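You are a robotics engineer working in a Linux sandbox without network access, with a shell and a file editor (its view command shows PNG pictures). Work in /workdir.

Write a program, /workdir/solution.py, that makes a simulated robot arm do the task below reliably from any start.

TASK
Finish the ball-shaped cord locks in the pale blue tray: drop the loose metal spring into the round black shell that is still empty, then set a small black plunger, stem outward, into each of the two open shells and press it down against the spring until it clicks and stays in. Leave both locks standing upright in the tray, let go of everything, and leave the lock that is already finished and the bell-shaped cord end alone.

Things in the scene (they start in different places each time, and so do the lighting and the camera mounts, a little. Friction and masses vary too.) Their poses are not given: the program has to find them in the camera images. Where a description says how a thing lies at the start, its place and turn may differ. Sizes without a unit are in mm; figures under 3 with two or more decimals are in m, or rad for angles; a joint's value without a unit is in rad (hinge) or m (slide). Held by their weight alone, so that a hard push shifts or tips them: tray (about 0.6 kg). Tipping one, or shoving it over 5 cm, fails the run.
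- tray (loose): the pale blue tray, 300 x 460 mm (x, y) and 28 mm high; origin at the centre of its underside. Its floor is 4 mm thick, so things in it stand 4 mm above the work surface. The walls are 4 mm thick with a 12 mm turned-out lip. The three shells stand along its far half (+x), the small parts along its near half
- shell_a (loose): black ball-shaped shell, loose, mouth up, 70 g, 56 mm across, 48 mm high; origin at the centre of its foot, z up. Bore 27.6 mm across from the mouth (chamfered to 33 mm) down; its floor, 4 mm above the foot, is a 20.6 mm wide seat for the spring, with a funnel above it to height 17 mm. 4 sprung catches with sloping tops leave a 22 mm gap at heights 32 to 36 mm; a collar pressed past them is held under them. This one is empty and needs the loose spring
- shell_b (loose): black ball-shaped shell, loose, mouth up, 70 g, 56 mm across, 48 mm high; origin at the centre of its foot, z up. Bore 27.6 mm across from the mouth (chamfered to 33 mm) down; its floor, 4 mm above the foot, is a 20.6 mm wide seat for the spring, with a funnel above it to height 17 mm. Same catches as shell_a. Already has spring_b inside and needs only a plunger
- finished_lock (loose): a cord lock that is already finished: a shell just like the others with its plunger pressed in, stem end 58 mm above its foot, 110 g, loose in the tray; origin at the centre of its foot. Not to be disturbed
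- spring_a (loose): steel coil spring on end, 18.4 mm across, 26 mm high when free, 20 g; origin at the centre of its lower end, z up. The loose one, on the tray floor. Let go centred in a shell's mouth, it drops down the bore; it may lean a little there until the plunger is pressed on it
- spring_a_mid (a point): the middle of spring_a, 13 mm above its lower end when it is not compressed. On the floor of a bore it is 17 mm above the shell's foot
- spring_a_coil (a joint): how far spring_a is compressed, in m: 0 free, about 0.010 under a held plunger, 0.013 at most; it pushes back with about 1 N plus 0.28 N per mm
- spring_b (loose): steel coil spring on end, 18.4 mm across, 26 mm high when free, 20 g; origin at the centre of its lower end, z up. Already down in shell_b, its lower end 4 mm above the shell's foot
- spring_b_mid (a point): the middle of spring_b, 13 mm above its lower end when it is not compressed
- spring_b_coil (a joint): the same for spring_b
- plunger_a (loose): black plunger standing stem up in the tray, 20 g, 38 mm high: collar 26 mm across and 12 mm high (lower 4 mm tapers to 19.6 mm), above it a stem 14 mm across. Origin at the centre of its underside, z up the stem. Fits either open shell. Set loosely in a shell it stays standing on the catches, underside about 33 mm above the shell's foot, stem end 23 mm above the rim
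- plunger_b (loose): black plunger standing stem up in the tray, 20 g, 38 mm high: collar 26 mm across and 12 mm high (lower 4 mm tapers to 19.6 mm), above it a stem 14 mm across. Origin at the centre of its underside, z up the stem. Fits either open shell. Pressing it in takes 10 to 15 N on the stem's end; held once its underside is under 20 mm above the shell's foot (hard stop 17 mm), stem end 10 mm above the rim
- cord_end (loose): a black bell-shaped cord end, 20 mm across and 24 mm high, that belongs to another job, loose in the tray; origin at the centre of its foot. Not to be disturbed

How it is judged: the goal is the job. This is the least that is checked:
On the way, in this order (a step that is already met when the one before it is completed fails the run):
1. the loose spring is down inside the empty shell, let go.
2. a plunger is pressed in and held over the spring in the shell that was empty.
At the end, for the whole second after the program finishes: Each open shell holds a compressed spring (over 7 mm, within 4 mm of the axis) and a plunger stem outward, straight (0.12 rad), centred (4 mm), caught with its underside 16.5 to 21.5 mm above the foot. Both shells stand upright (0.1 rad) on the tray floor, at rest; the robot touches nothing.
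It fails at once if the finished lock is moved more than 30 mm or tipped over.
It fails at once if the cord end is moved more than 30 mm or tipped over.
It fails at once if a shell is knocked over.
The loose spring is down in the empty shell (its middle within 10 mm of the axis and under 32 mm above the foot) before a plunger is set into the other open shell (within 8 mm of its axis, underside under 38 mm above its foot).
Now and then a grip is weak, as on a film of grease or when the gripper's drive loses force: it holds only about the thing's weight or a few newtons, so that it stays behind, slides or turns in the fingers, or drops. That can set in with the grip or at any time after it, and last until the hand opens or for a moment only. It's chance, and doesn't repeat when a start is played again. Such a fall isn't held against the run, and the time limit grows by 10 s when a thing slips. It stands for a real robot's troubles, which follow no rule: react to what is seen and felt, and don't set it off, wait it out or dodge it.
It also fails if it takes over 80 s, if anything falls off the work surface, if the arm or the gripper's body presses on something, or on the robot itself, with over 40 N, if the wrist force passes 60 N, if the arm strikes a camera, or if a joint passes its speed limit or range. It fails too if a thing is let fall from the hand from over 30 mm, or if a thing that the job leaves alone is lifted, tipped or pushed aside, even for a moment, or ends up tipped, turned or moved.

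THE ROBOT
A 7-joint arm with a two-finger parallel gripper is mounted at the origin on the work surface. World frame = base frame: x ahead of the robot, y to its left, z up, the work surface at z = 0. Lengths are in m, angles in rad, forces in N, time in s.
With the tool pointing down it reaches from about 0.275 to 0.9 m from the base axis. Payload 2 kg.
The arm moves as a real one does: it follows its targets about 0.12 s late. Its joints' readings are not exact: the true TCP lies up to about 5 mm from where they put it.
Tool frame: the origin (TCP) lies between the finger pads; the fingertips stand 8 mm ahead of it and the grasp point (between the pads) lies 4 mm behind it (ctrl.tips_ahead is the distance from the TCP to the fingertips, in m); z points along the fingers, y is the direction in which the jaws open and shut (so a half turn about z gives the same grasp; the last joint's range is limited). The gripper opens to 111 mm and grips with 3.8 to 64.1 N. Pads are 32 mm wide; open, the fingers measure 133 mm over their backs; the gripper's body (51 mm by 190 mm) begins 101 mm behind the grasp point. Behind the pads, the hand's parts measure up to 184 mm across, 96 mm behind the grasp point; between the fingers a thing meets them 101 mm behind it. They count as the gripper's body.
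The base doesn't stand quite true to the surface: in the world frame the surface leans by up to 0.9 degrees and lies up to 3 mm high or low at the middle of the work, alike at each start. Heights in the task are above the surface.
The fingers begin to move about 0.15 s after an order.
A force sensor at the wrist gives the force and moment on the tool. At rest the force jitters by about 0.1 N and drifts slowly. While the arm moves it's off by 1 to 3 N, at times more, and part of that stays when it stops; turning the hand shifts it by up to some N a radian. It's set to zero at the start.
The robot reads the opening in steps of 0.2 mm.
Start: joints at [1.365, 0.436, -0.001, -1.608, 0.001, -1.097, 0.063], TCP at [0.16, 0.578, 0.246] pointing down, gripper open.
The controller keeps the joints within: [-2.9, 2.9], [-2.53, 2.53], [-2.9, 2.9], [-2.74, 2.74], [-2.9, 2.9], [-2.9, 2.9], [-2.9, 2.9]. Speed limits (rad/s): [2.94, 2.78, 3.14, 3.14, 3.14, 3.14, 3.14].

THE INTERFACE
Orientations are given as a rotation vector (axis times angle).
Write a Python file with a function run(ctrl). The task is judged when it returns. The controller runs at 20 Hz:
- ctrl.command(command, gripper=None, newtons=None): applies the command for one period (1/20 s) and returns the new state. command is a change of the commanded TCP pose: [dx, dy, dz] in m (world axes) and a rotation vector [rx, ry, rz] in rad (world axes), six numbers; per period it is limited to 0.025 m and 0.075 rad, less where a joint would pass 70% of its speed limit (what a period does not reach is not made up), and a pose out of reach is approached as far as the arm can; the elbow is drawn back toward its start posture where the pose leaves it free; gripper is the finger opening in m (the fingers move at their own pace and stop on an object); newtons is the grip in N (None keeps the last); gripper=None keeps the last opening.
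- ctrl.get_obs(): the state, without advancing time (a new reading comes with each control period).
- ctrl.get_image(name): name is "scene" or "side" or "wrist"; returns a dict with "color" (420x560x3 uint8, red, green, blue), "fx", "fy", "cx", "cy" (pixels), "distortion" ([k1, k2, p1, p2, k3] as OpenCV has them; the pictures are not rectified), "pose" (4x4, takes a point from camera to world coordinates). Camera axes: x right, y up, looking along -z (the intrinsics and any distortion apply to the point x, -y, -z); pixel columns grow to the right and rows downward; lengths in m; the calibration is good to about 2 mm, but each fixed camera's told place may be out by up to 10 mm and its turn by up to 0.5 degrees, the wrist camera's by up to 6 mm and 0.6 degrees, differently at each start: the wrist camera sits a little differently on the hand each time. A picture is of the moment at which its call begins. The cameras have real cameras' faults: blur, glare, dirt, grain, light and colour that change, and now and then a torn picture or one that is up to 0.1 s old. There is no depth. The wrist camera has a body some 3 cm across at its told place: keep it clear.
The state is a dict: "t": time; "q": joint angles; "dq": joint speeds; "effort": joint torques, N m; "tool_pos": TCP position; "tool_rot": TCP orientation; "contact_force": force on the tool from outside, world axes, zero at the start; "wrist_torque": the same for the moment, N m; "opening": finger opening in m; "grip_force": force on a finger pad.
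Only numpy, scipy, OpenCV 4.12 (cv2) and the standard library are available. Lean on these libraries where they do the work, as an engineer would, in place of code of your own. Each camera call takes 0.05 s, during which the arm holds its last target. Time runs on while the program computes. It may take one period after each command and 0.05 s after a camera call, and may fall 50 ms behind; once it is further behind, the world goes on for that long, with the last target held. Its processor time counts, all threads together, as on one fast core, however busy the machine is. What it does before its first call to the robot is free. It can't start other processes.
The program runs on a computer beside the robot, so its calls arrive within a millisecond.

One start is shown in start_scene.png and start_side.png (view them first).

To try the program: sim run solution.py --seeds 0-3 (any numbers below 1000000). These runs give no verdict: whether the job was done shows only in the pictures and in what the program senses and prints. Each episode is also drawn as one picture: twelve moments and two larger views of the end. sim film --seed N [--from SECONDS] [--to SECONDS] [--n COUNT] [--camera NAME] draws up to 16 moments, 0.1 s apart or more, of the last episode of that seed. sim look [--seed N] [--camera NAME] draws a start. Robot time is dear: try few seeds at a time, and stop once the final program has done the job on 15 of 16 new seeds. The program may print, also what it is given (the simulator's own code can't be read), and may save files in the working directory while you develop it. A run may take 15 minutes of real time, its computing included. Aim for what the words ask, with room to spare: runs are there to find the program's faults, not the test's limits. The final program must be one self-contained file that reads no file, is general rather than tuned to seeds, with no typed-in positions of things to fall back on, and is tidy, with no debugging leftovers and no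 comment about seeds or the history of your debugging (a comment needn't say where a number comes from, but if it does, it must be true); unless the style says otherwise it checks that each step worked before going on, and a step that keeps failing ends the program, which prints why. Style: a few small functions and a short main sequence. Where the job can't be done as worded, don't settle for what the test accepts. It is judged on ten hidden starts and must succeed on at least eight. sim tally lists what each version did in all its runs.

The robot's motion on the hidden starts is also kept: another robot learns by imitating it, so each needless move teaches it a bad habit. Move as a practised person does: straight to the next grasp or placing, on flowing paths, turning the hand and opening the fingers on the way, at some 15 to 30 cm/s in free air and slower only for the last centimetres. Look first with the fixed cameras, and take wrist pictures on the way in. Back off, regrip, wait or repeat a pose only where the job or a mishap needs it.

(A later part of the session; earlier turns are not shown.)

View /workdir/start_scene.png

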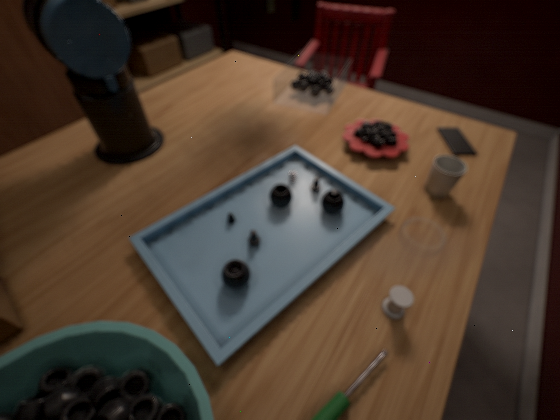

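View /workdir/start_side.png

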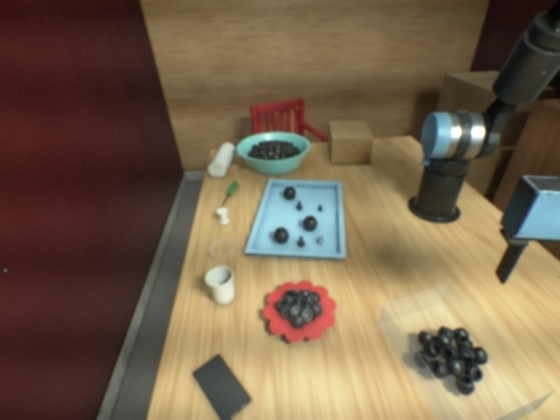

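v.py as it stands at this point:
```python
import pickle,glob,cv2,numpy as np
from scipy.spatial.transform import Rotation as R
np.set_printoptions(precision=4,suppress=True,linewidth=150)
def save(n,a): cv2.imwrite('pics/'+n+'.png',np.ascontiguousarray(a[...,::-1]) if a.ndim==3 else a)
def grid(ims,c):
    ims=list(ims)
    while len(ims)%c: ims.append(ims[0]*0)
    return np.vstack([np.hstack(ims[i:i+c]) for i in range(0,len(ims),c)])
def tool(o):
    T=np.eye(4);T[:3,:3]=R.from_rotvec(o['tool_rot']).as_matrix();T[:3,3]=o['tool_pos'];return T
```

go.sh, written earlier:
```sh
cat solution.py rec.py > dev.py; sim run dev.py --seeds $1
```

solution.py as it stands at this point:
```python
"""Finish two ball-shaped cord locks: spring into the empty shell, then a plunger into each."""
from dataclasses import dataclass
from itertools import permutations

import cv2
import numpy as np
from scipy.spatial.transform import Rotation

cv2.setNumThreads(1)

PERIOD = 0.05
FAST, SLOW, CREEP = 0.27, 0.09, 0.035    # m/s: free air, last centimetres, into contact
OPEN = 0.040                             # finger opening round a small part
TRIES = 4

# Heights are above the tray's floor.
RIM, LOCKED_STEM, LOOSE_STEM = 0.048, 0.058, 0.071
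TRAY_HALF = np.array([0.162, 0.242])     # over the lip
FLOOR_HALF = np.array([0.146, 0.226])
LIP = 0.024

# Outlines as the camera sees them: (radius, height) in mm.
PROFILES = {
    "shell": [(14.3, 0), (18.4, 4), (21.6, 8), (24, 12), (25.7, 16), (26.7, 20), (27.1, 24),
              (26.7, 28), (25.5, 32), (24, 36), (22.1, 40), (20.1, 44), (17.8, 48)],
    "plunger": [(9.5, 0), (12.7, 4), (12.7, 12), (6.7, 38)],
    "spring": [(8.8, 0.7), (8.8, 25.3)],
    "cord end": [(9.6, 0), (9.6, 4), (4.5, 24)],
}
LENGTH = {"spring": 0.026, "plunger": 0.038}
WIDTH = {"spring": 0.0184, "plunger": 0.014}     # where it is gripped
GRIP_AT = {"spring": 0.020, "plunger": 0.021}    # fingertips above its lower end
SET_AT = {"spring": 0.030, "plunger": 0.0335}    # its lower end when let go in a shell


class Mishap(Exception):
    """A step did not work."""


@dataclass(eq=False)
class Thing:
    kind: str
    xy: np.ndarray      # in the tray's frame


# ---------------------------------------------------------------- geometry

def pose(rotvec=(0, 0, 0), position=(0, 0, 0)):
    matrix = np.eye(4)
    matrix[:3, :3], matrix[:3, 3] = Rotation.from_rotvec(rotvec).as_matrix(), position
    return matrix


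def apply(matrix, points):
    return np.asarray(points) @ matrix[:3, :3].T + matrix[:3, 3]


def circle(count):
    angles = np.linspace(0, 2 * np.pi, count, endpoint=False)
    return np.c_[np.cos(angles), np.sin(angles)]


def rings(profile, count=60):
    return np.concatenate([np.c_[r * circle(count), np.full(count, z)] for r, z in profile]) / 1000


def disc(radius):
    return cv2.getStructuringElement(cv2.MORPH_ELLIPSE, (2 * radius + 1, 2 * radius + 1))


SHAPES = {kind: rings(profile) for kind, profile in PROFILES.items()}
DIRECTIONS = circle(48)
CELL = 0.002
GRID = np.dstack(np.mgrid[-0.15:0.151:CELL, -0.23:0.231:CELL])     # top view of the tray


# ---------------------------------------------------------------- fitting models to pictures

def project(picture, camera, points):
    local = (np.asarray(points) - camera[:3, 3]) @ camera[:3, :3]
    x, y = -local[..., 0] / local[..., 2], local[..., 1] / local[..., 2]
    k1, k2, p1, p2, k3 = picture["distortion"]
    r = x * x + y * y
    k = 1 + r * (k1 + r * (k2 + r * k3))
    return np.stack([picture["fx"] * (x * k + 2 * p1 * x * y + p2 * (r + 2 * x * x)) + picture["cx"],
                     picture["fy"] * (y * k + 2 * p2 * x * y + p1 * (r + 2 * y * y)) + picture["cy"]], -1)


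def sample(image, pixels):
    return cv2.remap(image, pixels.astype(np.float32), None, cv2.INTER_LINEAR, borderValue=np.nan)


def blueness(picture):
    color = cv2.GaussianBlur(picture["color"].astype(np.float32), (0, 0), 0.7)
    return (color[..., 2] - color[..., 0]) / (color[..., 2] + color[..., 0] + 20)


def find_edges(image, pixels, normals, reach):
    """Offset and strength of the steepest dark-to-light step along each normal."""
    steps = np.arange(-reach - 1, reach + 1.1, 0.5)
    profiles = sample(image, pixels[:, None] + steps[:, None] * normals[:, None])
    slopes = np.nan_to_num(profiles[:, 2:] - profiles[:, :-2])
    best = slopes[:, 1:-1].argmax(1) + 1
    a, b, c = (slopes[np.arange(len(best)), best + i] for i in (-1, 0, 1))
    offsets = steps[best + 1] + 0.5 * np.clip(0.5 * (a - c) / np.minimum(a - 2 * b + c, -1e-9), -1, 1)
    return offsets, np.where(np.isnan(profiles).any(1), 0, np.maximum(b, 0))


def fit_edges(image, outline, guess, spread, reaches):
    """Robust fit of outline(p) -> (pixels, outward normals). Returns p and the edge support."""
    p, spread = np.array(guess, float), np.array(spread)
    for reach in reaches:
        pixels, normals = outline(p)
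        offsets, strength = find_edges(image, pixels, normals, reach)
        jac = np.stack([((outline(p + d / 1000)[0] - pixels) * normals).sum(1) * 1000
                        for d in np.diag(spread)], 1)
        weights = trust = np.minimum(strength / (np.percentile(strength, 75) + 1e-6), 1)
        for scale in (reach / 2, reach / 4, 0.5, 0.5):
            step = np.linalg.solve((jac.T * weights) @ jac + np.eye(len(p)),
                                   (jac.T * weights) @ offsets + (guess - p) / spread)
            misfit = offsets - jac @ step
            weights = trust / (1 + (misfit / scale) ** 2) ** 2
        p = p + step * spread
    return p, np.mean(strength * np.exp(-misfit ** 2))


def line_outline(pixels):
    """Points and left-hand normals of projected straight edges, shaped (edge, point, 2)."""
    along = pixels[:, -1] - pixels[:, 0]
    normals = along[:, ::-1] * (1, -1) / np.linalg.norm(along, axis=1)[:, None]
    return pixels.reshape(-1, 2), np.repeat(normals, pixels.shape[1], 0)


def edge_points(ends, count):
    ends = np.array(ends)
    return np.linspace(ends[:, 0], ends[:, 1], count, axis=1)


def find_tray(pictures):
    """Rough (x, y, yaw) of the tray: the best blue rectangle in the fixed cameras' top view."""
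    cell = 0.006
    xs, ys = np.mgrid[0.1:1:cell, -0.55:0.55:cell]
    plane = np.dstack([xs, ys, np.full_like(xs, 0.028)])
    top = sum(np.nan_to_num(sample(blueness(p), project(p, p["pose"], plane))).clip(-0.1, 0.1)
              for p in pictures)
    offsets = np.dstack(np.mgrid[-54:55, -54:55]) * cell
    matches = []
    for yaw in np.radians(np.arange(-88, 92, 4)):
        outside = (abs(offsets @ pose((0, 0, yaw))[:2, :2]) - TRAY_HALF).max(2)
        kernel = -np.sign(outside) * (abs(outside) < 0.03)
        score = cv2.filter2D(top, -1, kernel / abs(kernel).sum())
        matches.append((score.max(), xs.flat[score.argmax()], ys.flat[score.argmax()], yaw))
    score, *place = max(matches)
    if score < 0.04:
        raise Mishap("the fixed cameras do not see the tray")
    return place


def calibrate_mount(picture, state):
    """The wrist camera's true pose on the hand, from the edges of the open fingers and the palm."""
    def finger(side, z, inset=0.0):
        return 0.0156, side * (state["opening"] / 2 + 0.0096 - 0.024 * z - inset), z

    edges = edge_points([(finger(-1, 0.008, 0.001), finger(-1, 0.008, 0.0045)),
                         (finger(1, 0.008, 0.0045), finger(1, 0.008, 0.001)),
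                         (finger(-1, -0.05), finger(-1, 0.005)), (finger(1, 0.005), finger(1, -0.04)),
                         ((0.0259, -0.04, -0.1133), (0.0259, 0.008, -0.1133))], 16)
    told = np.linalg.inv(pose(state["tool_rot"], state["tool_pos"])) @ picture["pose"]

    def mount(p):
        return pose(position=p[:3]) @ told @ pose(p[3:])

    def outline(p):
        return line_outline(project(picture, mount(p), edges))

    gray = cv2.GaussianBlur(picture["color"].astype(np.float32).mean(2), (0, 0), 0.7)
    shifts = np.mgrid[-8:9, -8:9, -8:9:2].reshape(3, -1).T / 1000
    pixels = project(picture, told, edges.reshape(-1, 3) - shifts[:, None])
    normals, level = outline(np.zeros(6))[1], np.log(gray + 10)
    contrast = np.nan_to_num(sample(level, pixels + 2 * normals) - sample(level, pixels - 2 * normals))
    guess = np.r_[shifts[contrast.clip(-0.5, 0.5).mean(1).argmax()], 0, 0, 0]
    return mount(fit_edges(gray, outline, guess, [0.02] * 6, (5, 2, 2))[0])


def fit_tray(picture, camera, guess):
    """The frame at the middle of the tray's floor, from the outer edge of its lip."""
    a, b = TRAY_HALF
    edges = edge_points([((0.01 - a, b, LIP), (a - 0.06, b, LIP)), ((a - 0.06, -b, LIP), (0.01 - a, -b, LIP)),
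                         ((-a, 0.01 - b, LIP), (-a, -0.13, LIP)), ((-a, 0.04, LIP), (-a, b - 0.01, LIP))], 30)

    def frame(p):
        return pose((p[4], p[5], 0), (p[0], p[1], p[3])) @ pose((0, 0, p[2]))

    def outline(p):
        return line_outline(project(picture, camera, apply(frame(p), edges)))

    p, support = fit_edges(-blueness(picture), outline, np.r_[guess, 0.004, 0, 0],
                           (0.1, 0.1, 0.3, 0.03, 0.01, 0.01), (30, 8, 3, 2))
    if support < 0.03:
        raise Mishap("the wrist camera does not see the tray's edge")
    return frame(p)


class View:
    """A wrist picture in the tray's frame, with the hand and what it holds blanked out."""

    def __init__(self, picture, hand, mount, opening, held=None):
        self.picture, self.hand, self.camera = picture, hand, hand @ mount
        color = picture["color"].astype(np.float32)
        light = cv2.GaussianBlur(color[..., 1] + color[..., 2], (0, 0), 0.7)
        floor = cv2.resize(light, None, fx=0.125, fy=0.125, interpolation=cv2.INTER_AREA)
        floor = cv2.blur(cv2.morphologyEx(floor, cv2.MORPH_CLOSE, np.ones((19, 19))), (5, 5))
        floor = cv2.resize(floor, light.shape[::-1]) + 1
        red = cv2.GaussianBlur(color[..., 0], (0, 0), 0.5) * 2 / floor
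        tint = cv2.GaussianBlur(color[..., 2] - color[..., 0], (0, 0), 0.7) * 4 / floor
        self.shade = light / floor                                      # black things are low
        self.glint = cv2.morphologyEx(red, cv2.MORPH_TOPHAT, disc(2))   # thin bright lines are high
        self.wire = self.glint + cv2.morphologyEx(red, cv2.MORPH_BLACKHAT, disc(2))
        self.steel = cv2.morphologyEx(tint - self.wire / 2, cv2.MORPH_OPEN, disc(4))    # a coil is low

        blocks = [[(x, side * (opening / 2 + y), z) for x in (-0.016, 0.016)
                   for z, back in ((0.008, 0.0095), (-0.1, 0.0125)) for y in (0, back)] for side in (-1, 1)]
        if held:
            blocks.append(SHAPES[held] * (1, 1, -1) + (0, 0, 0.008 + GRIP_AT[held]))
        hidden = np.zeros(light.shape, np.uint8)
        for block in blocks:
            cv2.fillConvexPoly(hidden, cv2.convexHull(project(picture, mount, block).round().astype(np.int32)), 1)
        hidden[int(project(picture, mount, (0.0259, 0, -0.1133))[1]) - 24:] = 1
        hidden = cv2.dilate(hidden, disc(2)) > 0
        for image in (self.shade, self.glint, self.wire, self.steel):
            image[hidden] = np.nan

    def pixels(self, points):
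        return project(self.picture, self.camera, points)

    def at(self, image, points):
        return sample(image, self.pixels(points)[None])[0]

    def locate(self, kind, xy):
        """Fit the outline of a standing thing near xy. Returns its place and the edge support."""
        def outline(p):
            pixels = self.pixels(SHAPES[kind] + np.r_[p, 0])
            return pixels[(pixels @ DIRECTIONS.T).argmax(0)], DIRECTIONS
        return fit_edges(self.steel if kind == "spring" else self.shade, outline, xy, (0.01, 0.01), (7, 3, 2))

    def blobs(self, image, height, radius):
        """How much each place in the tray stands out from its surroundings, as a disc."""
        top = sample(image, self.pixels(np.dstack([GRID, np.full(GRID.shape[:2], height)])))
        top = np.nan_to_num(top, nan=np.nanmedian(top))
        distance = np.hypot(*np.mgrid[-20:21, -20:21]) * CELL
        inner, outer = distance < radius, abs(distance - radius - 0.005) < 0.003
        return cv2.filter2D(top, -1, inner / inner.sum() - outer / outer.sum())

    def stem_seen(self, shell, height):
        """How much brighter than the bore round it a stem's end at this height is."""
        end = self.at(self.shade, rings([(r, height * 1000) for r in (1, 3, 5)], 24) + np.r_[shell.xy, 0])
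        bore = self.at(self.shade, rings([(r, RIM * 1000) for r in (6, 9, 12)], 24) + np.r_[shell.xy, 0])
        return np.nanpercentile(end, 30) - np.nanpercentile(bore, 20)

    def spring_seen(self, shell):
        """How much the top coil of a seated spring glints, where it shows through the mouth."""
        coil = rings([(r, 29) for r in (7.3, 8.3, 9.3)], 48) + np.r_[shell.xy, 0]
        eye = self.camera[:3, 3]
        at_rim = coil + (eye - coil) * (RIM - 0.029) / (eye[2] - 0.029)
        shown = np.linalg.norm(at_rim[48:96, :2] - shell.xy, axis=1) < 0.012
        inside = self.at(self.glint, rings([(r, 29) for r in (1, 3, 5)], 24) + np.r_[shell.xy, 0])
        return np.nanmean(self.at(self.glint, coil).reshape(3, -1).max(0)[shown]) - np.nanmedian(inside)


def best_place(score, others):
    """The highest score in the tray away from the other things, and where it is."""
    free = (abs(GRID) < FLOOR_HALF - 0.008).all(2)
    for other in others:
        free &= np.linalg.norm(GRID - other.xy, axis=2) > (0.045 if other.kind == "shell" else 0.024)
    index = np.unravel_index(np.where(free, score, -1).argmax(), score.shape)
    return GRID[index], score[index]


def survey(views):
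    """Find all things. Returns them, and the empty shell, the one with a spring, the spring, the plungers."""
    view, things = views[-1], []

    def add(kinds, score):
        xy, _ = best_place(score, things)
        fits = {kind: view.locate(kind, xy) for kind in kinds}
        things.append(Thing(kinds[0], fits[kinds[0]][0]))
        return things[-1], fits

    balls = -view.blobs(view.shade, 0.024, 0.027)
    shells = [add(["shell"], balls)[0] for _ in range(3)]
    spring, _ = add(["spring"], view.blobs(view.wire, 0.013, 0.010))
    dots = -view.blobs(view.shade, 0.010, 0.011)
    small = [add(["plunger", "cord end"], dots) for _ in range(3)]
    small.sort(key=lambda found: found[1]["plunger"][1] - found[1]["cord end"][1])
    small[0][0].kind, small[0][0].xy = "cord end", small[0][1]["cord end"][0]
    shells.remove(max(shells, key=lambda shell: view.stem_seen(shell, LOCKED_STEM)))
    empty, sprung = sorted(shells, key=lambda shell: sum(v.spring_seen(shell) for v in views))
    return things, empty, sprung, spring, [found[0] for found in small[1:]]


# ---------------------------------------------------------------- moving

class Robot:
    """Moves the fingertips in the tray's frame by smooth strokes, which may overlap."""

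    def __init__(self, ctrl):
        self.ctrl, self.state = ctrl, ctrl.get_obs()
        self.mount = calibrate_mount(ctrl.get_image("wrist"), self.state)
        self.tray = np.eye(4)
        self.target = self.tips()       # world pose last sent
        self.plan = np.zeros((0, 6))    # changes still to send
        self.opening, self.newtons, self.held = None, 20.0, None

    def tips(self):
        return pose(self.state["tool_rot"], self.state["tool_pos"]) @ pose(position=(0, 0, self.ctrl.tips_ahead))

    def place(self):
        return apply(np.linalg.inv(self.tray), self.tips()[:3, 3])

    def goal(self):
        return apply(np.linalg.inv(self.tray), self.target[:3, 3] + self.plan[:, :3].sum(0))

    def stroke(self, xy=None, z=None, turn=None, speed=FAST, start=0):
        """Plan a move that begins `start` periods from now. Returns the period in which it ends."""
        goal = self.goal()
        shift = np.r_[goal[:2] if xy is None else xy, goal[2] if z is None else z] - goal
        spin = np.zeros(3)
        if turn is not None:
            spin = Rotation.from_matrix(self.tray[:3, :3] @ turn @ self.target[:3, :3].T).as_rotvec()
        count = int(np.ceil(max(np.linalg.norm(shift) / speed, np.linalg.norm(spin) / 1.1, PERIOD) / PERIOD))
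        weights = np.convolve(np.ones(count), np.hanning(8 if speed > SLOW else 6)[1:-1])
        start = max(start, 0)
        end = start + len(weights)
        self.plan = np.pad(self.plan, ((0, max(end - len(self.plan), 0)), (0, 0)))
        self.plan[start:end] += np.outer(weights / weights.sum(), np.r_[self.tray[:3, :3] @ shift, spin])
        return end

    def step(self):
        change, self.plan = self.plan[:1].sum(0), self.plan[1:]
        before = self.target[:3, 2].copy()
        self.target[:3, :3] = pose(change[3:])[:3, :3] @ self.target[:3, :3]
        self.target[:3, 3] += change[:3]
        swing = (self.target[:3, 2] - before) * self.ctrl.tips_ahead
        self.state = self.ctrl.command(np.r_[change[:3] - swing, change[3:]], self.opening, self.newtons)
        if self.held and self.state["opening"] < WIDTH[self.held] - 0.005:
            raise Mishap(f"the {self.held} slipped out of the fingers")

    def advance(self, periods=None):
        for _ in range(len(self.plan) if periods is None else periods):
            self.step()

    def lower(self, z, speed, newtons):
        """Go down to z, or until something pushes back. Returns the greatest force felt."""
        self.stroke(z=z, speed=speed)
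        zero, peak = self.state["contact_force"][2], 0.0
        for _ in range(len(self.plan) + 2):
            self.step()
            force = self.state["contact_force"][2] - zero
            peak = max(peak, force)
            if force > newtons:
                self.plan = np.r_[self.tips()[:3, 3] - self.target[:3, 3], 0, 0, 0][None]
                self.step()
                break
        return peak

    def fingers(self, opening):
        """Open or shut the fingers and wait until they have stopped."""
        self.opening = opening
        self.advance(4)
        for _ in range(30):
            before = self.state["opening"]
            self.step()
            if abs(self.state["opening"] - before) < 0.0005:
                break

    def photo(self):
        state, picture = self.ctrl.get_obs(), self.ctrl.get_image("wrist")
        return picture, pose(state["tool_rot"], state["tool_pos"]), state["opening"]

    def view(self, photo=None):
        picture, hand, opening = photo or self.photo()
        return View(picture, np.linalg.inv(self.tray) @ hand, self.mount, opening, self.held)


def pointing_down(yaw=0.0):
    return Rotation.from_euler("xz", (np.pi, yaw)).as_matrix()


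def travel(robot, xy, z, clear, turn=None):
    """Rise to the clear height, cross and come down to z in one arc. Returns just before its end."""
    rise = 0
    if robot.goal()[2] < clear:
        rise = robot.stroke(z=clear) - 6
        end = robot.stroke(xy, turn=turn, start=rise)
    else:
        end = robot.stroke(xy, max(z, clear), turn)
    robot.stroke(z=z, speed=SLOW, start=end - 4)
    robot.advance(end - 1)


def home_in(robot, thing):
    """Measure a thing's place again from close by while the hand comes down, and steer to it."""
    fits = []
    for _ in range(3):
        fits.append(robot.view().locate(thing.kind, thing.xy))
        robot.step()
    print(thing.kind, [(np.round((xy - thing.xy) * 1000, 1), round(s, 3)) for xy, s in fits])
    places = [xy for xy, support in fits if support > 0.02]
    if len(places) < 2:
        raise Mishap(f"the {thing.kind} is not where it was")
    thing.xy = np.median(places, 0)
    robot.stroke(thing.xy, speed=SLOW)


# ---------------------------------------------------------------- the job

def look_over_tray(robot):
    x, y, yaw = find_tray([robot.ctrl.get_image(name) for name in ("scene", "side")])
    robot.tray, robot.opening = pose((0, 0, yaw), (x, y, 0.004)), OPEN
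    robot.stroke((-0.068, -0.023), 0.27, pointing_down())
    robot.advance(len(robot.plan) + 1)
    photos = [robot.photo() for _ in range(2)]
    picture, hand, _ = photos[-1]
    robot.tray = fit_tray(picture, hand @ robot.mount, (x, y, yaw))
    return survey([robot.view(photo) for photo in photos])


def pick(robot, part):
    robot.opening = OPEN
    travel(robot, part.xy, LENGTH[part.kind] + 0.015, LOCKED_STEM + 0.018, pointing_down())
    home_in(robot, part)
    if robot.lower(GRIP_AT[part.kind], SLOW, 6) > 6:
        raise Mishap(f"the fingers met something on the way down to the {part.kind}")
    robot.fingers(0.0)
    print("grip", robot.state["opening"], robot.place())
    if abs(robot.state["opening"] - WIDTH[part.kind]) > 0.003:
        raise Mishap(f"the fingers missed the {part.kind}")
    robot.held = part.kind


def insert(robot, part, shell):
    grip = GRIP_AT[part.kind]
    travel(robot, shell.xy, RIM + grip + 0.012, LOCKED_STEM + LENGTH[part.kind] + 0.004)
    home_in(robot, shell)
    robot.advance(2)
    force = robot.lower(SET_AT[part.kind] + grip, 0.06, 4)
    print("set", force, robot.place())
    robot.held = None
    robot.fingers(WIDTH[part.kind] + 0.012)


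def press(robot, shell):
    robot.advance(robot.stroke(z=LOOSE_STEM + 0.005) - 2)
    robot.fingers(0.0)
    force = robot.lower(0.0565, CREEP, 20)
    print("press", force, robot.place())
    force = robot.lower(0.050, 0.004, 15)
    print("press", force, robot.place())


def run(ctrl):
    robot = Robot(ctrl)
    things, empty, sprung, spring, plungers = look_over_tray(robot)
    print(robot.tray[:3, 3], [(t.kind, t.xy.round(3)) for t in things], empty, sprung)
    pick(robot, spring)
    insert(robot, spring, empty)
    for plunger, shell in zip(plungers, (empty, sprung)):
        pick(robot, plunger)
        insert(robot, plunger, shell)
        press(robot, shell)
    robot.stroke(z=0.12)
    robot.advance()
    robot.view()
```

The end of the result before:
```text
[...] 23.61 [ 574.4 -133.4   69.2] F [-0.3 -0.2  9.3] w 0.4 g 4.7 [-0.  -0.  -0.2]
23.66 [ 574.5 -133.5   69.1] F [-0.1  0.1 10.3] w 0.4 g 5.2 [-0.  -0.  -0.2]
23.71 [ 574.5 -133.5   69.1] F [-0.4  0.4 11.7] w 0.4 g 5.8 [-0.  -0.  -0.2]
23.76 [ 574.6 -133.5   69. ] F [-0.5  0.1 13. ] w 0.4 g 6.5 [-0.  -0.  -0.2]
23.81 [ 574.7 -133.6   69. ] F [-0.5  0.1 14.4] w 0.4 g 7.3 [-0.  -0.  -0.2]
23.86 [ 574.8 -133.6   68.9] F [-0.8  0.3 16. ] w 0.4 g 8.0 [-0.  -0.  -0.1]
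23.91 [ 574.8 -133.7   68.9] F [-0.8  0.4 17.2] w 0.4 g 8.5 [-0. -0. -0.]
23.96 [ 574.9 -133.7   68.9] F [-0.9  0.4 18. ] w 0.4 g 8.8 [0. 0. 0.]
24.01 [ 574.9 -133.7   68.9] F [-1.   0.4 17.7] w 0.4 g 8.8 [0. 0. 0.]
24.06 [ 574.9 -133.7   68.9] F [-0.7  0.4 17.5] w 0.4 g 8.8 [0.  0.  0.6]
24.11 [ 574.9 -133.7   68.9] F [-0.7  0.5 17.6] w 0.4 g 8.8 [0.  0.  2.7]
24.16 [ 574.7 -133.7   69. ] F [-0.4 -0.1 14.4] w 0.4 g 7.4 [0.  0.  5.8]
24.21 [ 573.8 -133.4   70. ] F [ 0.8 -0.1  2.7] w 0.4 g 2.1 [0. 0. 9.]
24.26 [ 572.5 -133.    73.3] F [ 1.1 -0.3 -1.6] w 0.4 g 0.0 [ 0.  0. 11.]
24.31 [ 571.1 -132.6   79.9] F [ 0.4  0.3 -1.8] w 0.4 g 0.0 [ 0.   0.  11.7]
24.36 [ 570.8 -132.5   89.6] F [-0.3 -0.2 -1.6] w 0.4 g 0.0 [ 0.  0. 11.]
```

```bash
cd /workdir; python3 - <<'E'
s=open('solution.py').read()
s=s.replace("TRAY_HALF = np.array([0.162, 0.242])","TRAY_HALF = np.array([0.163, 0.2437])")
i=s.index("def travel(");
s=s[:i]+'''def travel(robot, xy, z, clear, turn=None):
    """Rise to the clear height, cross and come down to z in one arc. Returns just before its end."""
    if robot.goal()[2] < clear:
        robot.stroke(z=clear)
    rising = np.cumsum(robot.plan[::-1, 2]) > 0.02
    end = robot.stroke(xy, clear, turn, start=rising.sum())
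    robot.stroke(z=z, speed=SLOW, start=end - 4)
    robot.advance(end)


def home_in(robot, thing):
    """Measure a thing's place again from close by while the hand comes down, and steer to it."""
    fits = []
    for _ in range(3):
        fits.append(robot.view().locate(thing.kind, thing.xy))
        robot.step()
    print(thing.kind, *[f"{np.round((xy - thing.xy) * 1000, 1)} {s:.3f}" for xy, s in fits])
    places = [xy for xy, support in fits if support > 0.02]
    if len(places) < 2:
        raise Mishap(f"the {thing.kind} is not where it was")
    thing.xy = np.median(places, 0)
    robot.stroke(thing.xy, speed=SLOW)


def look_back(robot):
    """Open the fingers while lifting off a shell, and take a picture of it on the way up."""
    robot.stroke(z=0.082)
    robot.advance(3)
    robot.opening = OPEN
    robot.advance(4)
    return robot.view()


# ---------------------------------------------------------------- the job

def look_over_tray(robot):
    x, y, yaw = find_tray([robot.ctrl.get_image(name) for name in ("scene", "side")])
    robot.tray, robot.opening = pose((0, 0, yaw), (x, y, 0.004)), OPEN
    robot.stroke((-0.068, -0.023), 0.27, pointing_down())
    robot.advance(len(robot.plan) + 1)
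    photos = [robot.photo() for _ in range(2)]
    picture, hand, _ = photos[-1]
    robot.tray = fit_tray(picture, hand @ robot.mount, (x, y, yaw))
    return survey([robot.view(photo) for photo in photos])


def pick(robot, part):
    robot.opening = OPEN
    travel(robot, part.xy, LENGTH[part.kind] + 0.015, LOCKED_STEM + 0.018, pointing_down())
    home_in(robot, part)
    if robot.lower(GRIP_AT[part.kind], SLOW, 6) > 6:
        raise Mishap(f"the fingers met something on the way down to the {part.kind}")
    robot.photo()
    robot.fingers(0.0)
    print("grip", round(robot.state["opening"],4), robot.place().round(4))
    if abs(robot.state["opening"] - WIDTH[part.kind]) > 0.004:
        raise Mishap(f"the fingers missed the {part.kind}")
    robot.held = part.kind


def insert(robot, part, shell):
    grip = GRIP_AT[part.kind]
    travel(robot, shell.xy, RIM + grip + 0.012, LOCKED_STEM + LENGTH[part.kind] + 0.004)
    home_in(robot, shell)
    force = robot.lower(SET_AT[part.kind] + grip, 0.06, 4)
    print("set", round(force,1), robot.place().round(4))
    robot.held = None
    robot.fingers(WIDTH[part.kind] + 0.012)


def press(robot, shell):
    robot.advance(robot.stroke(z=LOOSE_STEM + 0.005) - 2)
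    robot.fingers(0.0)
    robot.advance(robot.stroke(z=0.057, speed=0.04) - 3)
    force = robot.lower(0.051, 0.012, 11)
    print("press", round(force,1), robot.place().round(4))


def run(ctrl):
    robot = Robot(ctrl)
    things, empty, sprung, spring, plungers = look_over_tray(robot)
    pick(robot, spring)
    insert(robot, spring, empty)
    print("spring seen", look_back(robot).spring_seen(empty))
    for plunger, shell in zip(plungers, (empty, sprung)):
        pick(robot, plunger)
        insert(robot, plunger, shell)
        press(robot, shell)
        view = look_back(robot)
        print("stem", np.round([view.stem_seen(shell, z) for z in np.arange(0.052, 0.075, 0.003)], 2))
    robot.advance()
'''
open('solution.py','w').write(s)
E
sh go.sh 4,6-12 2>&1 | grep -v drawn
```

```text
seed 4: ran (24.27 s, 0.07 s of it while the program computed)
  peaks (forces smoothed over 0.04 s; joint_speed as a share of its limit): {'wrist_N': 21.57, 'joint_speed': 0.21}
  printed:
    numpy/lib/_nanfunctions_impl.py:1406: RuntimeWarning: All-NaN slice encountered
      return _nanquantile_unchecked(
    spring [-2.4  1.8] 0.141 [-2.5  2. ] 0.193 [-2.4  2.1] 0.214
    grip 0.0165 [-0.0667  0.1706  0.0202]
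    shell [1.7 0.3] 0.051 [1.8 0.6] 0.078 [1.7 0.6] 0.065
    set 0.5 [-0.038  -0.164   0.0494]
    spring seen 0.1211671
    plunger [1.5 0.6] 0.106 [1.2 0.8] 0.158 [1.2 0.9] 0.146
    grip 0.0133 [-0.0878 -0.1107  0.0211]
    shell [-0.  -0.3] 0.053 [-0. -0.] 0.077 [ 0.  -0.1] 0.074
    set 0.3 [-0.038  -0.164   0.0538]
    press 17.2 [-0.0369 -0.1648  0.0533]
    stem [0.03 0.07 0.09 0.09  nan  nan  nan  nan]
    plunger [0.1 1.9] 0.100 [-0.  2.] 0.158 [0.1 2.2] 0.151
    grip 0.0133 [-0.0477  0.0201  0.0209]
    shell [-2.   3.4] 0.053 [-1.5  3.8] 0.058 [-1.8  3.9] 0.064
    set 0.7 [0.0556 0.1533 0.0538]
    press 11.4 [0.057  0.1527 0.0544]
    stem [0.   0.01 0.02 0.05  nan 0.06  nan  nan]
    d/r_222281_21584.pkl
seed 6: ran (23.77 s, 0.07 s of it while the program computed)
  peaks (forces smoothed over 0.04 s; joint_speed as a share of its limit): {'wrist_N': 19.48, 'joint_speed': 0.21}
  printed:
    numpy/lib/_nanfunctions_impl.py:1406: RuntimeWarning: All-NaN slice encountered
      return _nanquantile_unchecked(
    spring [0.6 1.8] 0.171 [0.7 1.9] 0.196 [0.8 1.8] 0.198
    grip 0.0163 [-0.0139 -0.1116  0.0202]
    shell [0.6 2.3] 0.045 [1.  2.6] 0.055 [1.  2.6] 0.054
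    set 0.9 [ 0.0446 -0.0334  0.0493]
    spring seen 0.17391708
    plunger [-0.7  2.5] 0.087 [-1.   2.8] 0.137 [-0.9  2.8] 0.124
    grip 0.0133 [-0.0578  0.1465  0.0211]
    shell [ 0.3 -0.4] 0.036 [ 0.3 -0.4] 0.056 [ 0.2 -0.2] 0.055
    set 0.5 [ 0.0449 -0.0337  0.0538]
    press 14.2 [ 0.0462 -0.0344  0.0541]
    stem [0.01 0.01 0.02 0.01  nan  nan  nan  nan]
    plunger [0.9 2. ] 0.101 [0.7 2.1] 0.151 [0.7 2. ] 0.144
    grip 0.0133 [-0.0224 -0.013   0.0209]
    shell [-1.4  3. ] 0.044 [-1.1  3.6] 0.063 [-0.9  3.5] 0.062
    set 1.4 [0.0398 0.1584 0.0538]
    press 12.7 [0.0411 0.1579 0.0549]
    stem [0.03 0.03 0.01  nan  nan  nan  nan  nan]
    d/r_222280_21585.pkl
seed 7: ran (23.37 s, 0.07 s of it while the program computed)
  peaks (forces smoothed over 0.04 s; joint_speed as a share of its limit): {'wrist_N': 18.28, 'joint_speed': 0.21}
  printed:
    numpy/lib/_nanfunctions_impl.py:1406: RuntimeWarning: All-NaN slice encountered
      return _nanquantile_unchecked(
    spring [-1.   2.2] 0.159 [-1.   2.2] 0.193 [-1.   2.3] 0.215
    grip 0.0163 [0.0058 0.0434 0.0202]
    shell [-2.1  3.3] 0.037 [-1.9  4. ] 0.072 [-2.  4.] 0.073
    set 0.8 [0.0215 0.1722 0.0493]
    spring seen 0.118856885
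    plunger [-0.4  2.3] 0.080 [-0.9  1.8] 0.140 [-0.7  1.7] 0.133
    grip 0.0133 [-0.0415  0.0716  0.0211]
    shell [-0.5 -0.8] 0.049 [ 0.1 -0.1] 0.073 [ 0.  -0.1] 0.072
    set 0.9 [0.0215 0.1721 0.0538]
    press 14.0 [0.0229 0.1725 0.0539]
    stem [ 0.  0.  0.  0. -0. nan -0. nan]
    plunger [0.1 2.2] 0.066 [0.4 2.4] 0.118 [0.3 2.3] 0.131
    grip 0.0133 [ 0.0142 -0.037   0.0208]
    shell [-0.4  2.4] 0.055 [0.1 2.7] 0.069 [0.1 2.6] 0.068
    set 0.8 [0.072  0.0025 0.0538]
    press 13.0 [0.0733 0.0023 0.0536]
    stem [0.04 0.05 0.03 0.05 0.05 0.04  nan  nan]
    d/r_222281_21590.pkl
seed 8: ran (23.82 s, 0.07 s of it while the program computed)
  peaks (forces smoothed over 0.04 s; joint_speed as a share of its limit): {'wrist_N': 17.1, 'joint_speed': 0.23}
  printed:
    numpy/lib/_nanfunctions_impl.py:1406: RuntimeWarning: All-NaN slice encountered
      return _nanquantile_unchecked(
    spring [-1.3  0.9] 0.159 [-1.3  1. ] 0.176 [-1.4  1. ] 0.190
    grip 0.0165 [-0.0847  0.0562  0.0202]
    shell [0.4 2.7] 0.041 [0.2 3.2] 0.065 [0.3 3.1] 0.061
    set 1.5 [ 0.0822 -0.0257  0.0493]
    spring seen 0.09033923
    plunger [1.9 2.5] 0.081 [1.6 1.8] 0.128 [1.5 1.8] 0.126
    grip 0.0133 [-0.0011 -0.1554  0.0211]
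    shell [-0.6 -0.8] 0.042 [-0.1  0. ] 0.059 [-0.1 -0.1] 0.053
    set 0.7 [ 0.0821 -0.0257  0.0538]
    press 12.1 [ 0.0833 -0.0259  0.0539]
    stem [0.02 0.04 0.07 0.1  0.1   nan  nan  nan]
    plunger [0.5 1.8] 0.092 [-0.2  2. ] 0.144 [-0.2  2. ] 0.146
    grip 0.0133 [-0.0325  0.0074  0.0209]
    shell [-2.7  2.8] 0.040 [-1.7  3.5] 0.064 [-1.8  3.5] 0.062
    set 0.8 [0.0458 0.1346 0.0537]
    press 13.4 [0.0473 0.1347 0.0542]
    stem [0.01 0.01 0.01 0.01  nan  nan  nan  nan]
    d/r_222279_21586.pkl
seed 9: ran (23.92 s, 0.07 s of it while the program computed)
  peaks (forces smoothed over 0.04 s; joint_speed as a share of its limit): {'wrist_N': 16.85, 'joint_speed': 0.22}
  printed:
    numpy/lib/_nanfunctions_impl.py:1406: RuntimeWarning: All-NaN slice encountered
      return _nanquantile_unchecked(
    spring [0.6 0.4] 0.169 [0.5 0.4] 0.190 [0.5 0.3] 0.190
    grip 0.0165 [-0.1069 -0.1142  0.0202]
    shell [-0.1  2. ] 0.030 [-0.2  2. ] 0.037 [-0.1  2.2] 0.038
    set 0.7 [ 0.0338 -0.0837  0.0493]
    spring seen 0.10691339
    plunger [-1.3  1.7] 0.091 [-1.6  2. ] 0.138 [-1.7  2. ] 0.139
    grip 0.0133 [-0.0834  0.0868  0.0211]
    shell [ 2.9 -3.9] 0.015 [ 0.4 -0.4] 0.035 [ 0.3 -0. ] 0.036
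    set 0.6 [ 0.0341 -0.0837  0.0538]
    press 12.4 [ 0.0356 -0.0839  0.054 ]
    stem [0.06 0.09 0.09  nan 0.14  nan  nan  nan]
    plunger [0.7 1.4] 0.096 [0.2 1.7] 0.149 [0.3 1.7] 0.141
    grip 0.0133 [-0.0516 -0.0472  0.0209]
    shell [-0.6  2.3] 0.058 [-0.3  2.6] 0.066 [-0.3  2.6] 0.068
    set 0.3 [0.0411 0.0013 0.0538]
    press 12.9 [0.0426 0.0011 0.0542]
    stem [0.04 0.04  nan 0.02  nan  nan  nan  nan]
    d/r_222310_27779.pkl
seed 10: ran (24.37 s, 0.07 s of it while the program computed)
  peaks (forces smoothed over 0.04 s; joint_speed as a share of its limit): {'wrist_N': 22.28, 'joint_speed': 0.21}
  printed:
    numpy/lib/_nanfunctions_impl.py:1406: RuntimeWarning: All-NaN slice encountered
      return _nanquantile_unchecked(
    spring [-0.5  0.5] 0.188 [0.2 0.4] 0.151 [-0.4  0.5] 0.167
    grip 0.0163 [-0.0969 -0.0239  0.0203]
    shell [0.7 1. ] 0.045 [0.7 1.1] 0.060 [0.7 1.2] 0.061
    set 0.5 [-0.0006 -0.0561  0.0494]
    spring seen 0.13586059
    plunger [-2.1  1.7] 0.100 [-2.3  1.8] 0.147 [-2.2  1.9] 0.142
    grip 0.0133 [-0.0802  0.1562  0.0211]
    shell [ 0.2 -0.1] 0.037 [0.  0.1] 0.061 [0.  0.1] 0.061
    set 0.9 [-0.0006 -0.0559  0.0538]
    press 16.5 [ 0.0008 -0.0557  0.0537]
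    stem [ 0.  0.  0.  0.  0.  0.  0. nan]
    plunger [-1.1 -2.6] 0.091 [ 1.1 -0. ] 0.145 [ 1.1 -0. ] 0.142
    grip 0.0133 [-0.0848 -0.1391  0.021 ]
    shell [-2.1  2.2] 0.047 [-1.9  2.7] 0.072 [-1.9  2.6] 0.069
    set 0.8 [0.061  0.1511 0.0538]
    press 14.1 [0.0628 0.1508 0.0534]
    stem [ 0.  0.  0.  0.  0.  0. nan  0.]
    d/r_222308_27835.pkl
seed 11: ran (24.22 s, 0.07 s of it while the program computed)
  peaks (forces smoothed over 0.04 s; joint_speed as a share of its limit): {'wrist_N': 18.94, 'joint_speed': 0.22}
  printed:
    numpy/lib/_nanfunctions_impl.py:1406: RuntimeWarning: All-NaN slice encountered
      return _nanquantile_unchecked(
    spring [-1.7  1.1] 0.162 [-1.7  1.2] 0.185 [-1.8  1.3] 0.202
    grip 0.0163 [-0.0343  0.0358  0.0202]
    shell [-2.5  2.2] 0.042 [-1.9  2.5] 0.057 [-1.8  2.6] 0.061
    set 0.5 [0.0331 0.0964 0.0495]
    spring seen 0.1805474
    plunger [0.4 1.5] 0.096 [0.1 1.1] 0.145 [1.  1.6] 0.143
    grip 0.0133 [-0.0668 -0.1128  0.021 ]
    shell [-0.2 -0.2] 0.033 [0.  0.2] 0.058 [-0.   0.1] 0.057
    set 0.2 [0.0329 0.0965 0.0538]
    press 14.9 [0.0344 0.0972 0.0534]
    stem [0.01 0.01  nan 0.01  nan  nan  nan  nan]
    plunger [-1.  2.] 0.102 [-1.6  1.7] 0.170 [-1.6  1.8] 0.161
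    grip 0.0133 [-0.1021  0.0177  0.0209]
    shell [0.8 1.1] 0.039 [0.5 1.4] 0.063 [0.5 1.4] 0.057
    set 0.6 [ 0.0466 -0.1247  0.0539]
    press 11.7 [ 0.0479 -0.1245  0.054 ]
    stem [0.01 0.04 0.05  nan 0.1   nan  nan  nan]
    d/r_222309_27846.pkl
seed 12: ran (24.47 s, 0.07 s of it while the program computed)
  peaks (forces smoothed over 0.04 s; joint_speed as a share of its limit): {'wrist_N': 19.38, 'joint_speed': 0.21}
  printed:
    numpy/lib/_nanfunctions_impl.py:1406: RuntimeWarning: All-NaN slice encountered
      return _nanquantile_unchecked(
    spring [-2.   2.2] 0.141 [-1.9  2.4] 0.180 [-1.8  2.5] 0.183
    grip 0.0163 [0.0173 0.0415 0.0202]
    shell [0.6 2.3] 0.049 [0.7 2.5] 0.079 [0.7 2.5] 0.078
    set 0.6 [ 0.0545 -0.0981  0.0495]
    spring seen 0.047318283
    plunger [-1.   1.4] 0.044 [-1.2  2. ] 0.115 [-1.1  2.1] 0.108
    grip 0.0133 [-0.0564  0.0482  0.0211]
    shell [-0.  -0.5] 0.047 [ 0.  -0.7] 0.080 [ 0.1 -0.3] 0.081
    set 0.8 [ 0.0544 -0.0986  0.0538]
    press 12.5 [ 0.0556 -0.099   0.0536]
    stem [0.06 0.04 0.02 0.03  nan  nan  nan  nan]
    plunger [0.9 1. ] 0.094 [0.6 0.9] 0.120 [0.5 1. ] 0.128
    grip 0.0133 [-0.0943 -0.0904  0.0209]
    shell [-1.8  3.2] 0.060 [-1.7  3.6] 0.079 [-1.6  3.6] 0.079
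    set 1.0 [0.0431 0.1372 0.0537]
    press 14.8 [0.0446 0.1368 0.0539]
    stem [0.04 0.03 0.03 0.03  nan  nan  nan  nan]
    d/r_222312_27938.pkl
8 run
```

```bash
cd /workdir; python3 -c "
from v import *
fs=['222281_21584','222280_21585','222281_21590','222310_27779','222308_27835','222312_27938']
o=[]
for f in fs:
  ims,tr=pickle.load(open('d/r_%s.pkl'%f,'rb'))
  for k in (8,11,12,16,19,20,28): o.append(cv2.resize((255*(ims[k]['color'][165:305,255:395]/255)**.5).astype(np.uint8),None,fx=2,fy=2,interpolation=cv2.INTER_CUBIC))
  print([round(ims[k]['obs']['opening'],3) for k in (12,20)],ims[20]['obs']['tool_pos'])
save('a',grid(o,7))"
```

View /workdir/pics/a.png

```text
[0.036, 0.007] [ 0.5146 -0.216   0.0856]
[0.036, 0.007] [ 0.5928 -0.0249  0.0844]
[0.036, 0.007] [0.6147 0.1158 0.084 ]
[0.036, 0.007] [ 0.6426 -0.1509  0.0842]
[0.036, 0.007] [ 0.5204 -0.0417  0.0849]
[0.036, 0.007] [ 0.6109 -0.0878  0.0846]
```

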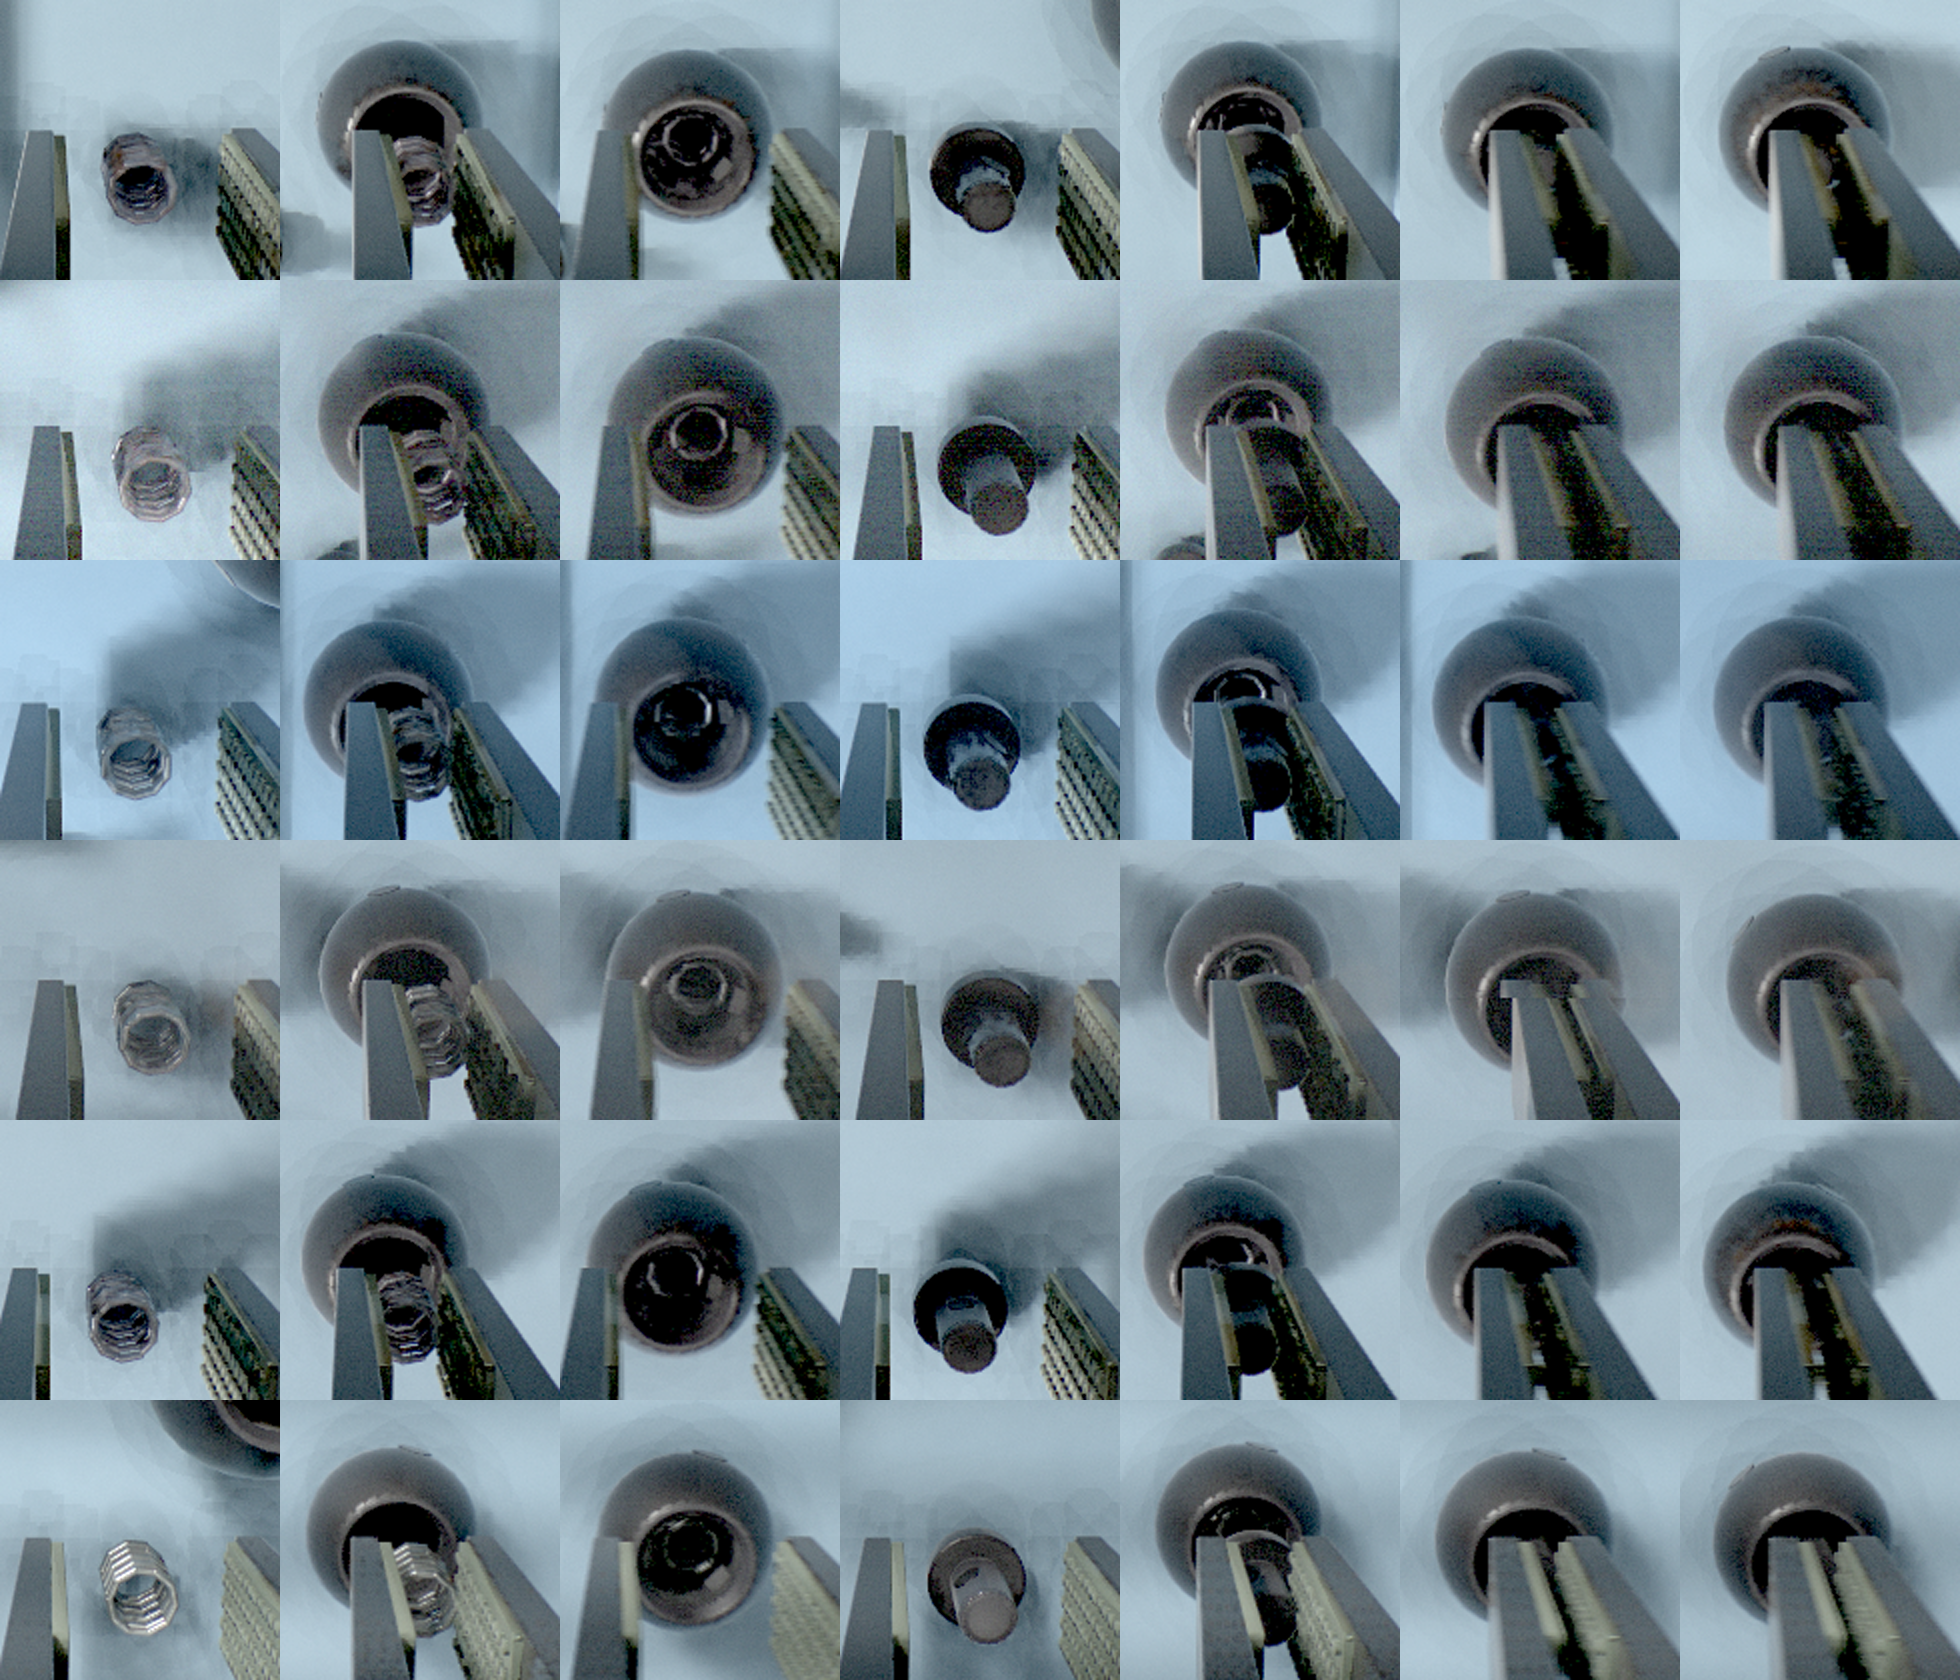

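```bash
cd /workdir; cat > ev.py <<'E'
import sys,warnings; warnings.simplefilter('ignore')
from v import *
import solution as S
for f in sorted(glob.glob(sys.argv[1])):
    ims,tr=pickle.load(open(f,'rb'))
    M=S.calibrate_mount(ims[0],ims[0]['obs']); g=S.find_tray(ims[1:3])
    F=S.fit_tray(ims[4],tool(ims[4]['obs'])@M,g)
    V=lambda k,h=None:S.View(ims[k],np.linalg.inv(F)@tool(ims[k]['obs']),M,ims[k]['obs']['opening'],h)
    vs=[V(3),V(4)]; th,e,sp,s,pl=S.survey(vs)
    sh=[t for t in th if t.kind=='shell']; fin=[t for t in sh if t not in(e,sp)][0]
    print(f[-9:-4],'stem',np.round([vs[1].stem_seen(t,.058) for t in(fin,sp,e)],2),'spring',np.round([[v.spring_seen(t) for v in vs] for t in(sp,e)],3).ravel(),end=' ')
    if len(ims)>24:
      for k,kind in((8,'spring'),(16,'plunger'),(24,'plunger')):
        v=V(k); tip=S.apply(v.hand,(0,0,.008))[:2]; xy,sup=v.locate(kind,tip); print(np.round((xy-tip)*1e3,1),end='')
      v=V(12); tip=S.apply(v.hand,(0,0,.008))[:2]; xy,sup=v.locate('shell',tip); print('shell',np.round((xy-tip)*1e3,1),end='')
    print()
E
python3 ev.py 'd/r_*'
```

```text
18631 stem [ 0.26 -0.    0.  ] spring [0.036 0.069 0.    0.   ] 
18632 stem [0.27 0.   0.  ] spring [0.065 0.094 0.    0.   ] 
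21586 stem [0.23 0.   0.  ] spring [0.038 0.069 0.    0.   ] [1.1 0.6][ 0.8 -0.3][0.9 0.6]shell [0.8 0.2]
21585 stem [ 0.2   0.01 -0.  ] spring [0.046 0.07  0.001 0.001] [ 1.5 -0.1][0.9 0.3][ 0.8 -0.3]shell [ 0.8 -0.1]
21584 stem [ 0.27 -0.    0.  ] spring [0.043 0.073 0.    0.   ] [0.9 0.4][1.2 0.2][ 0.9 -0.2]shell [0.5 0.1]
21590 stem [0.26 0.   0.  ] spring [0.057 0.072 0.    0.   ] [1.1 0.8][0.8 0.7][1. 0.]shell [0.6 0.6]
27835 stem [ 0.23 -0.    0.  ] spring [0.014 0.093 0.    0.   ] [1. 1.][0.8 0.7][1.1 0.6]shell [0.7 0.5]
27846 stem [0.27 0.02 0.  ] spring [0.052 0.109 0.    0.   ] [0.9 1. ][0.6 0.4][0.8 0.7]shell [0.4 1.2]
27779 stem [ 0.29 -0.   -0.01] spring [0.065 0.094 0.003 0.009] [1.4 0.3][1.2 0.1][0.9 0.6]shell [0.6 0.1]
27938 stem [0.24 0.   0.  ] spring [0.061 0.022 0.    0.   ] [1.  0.5][1.1 0.1][1.3 0.1]shell [ 1.3 -0.2]
```

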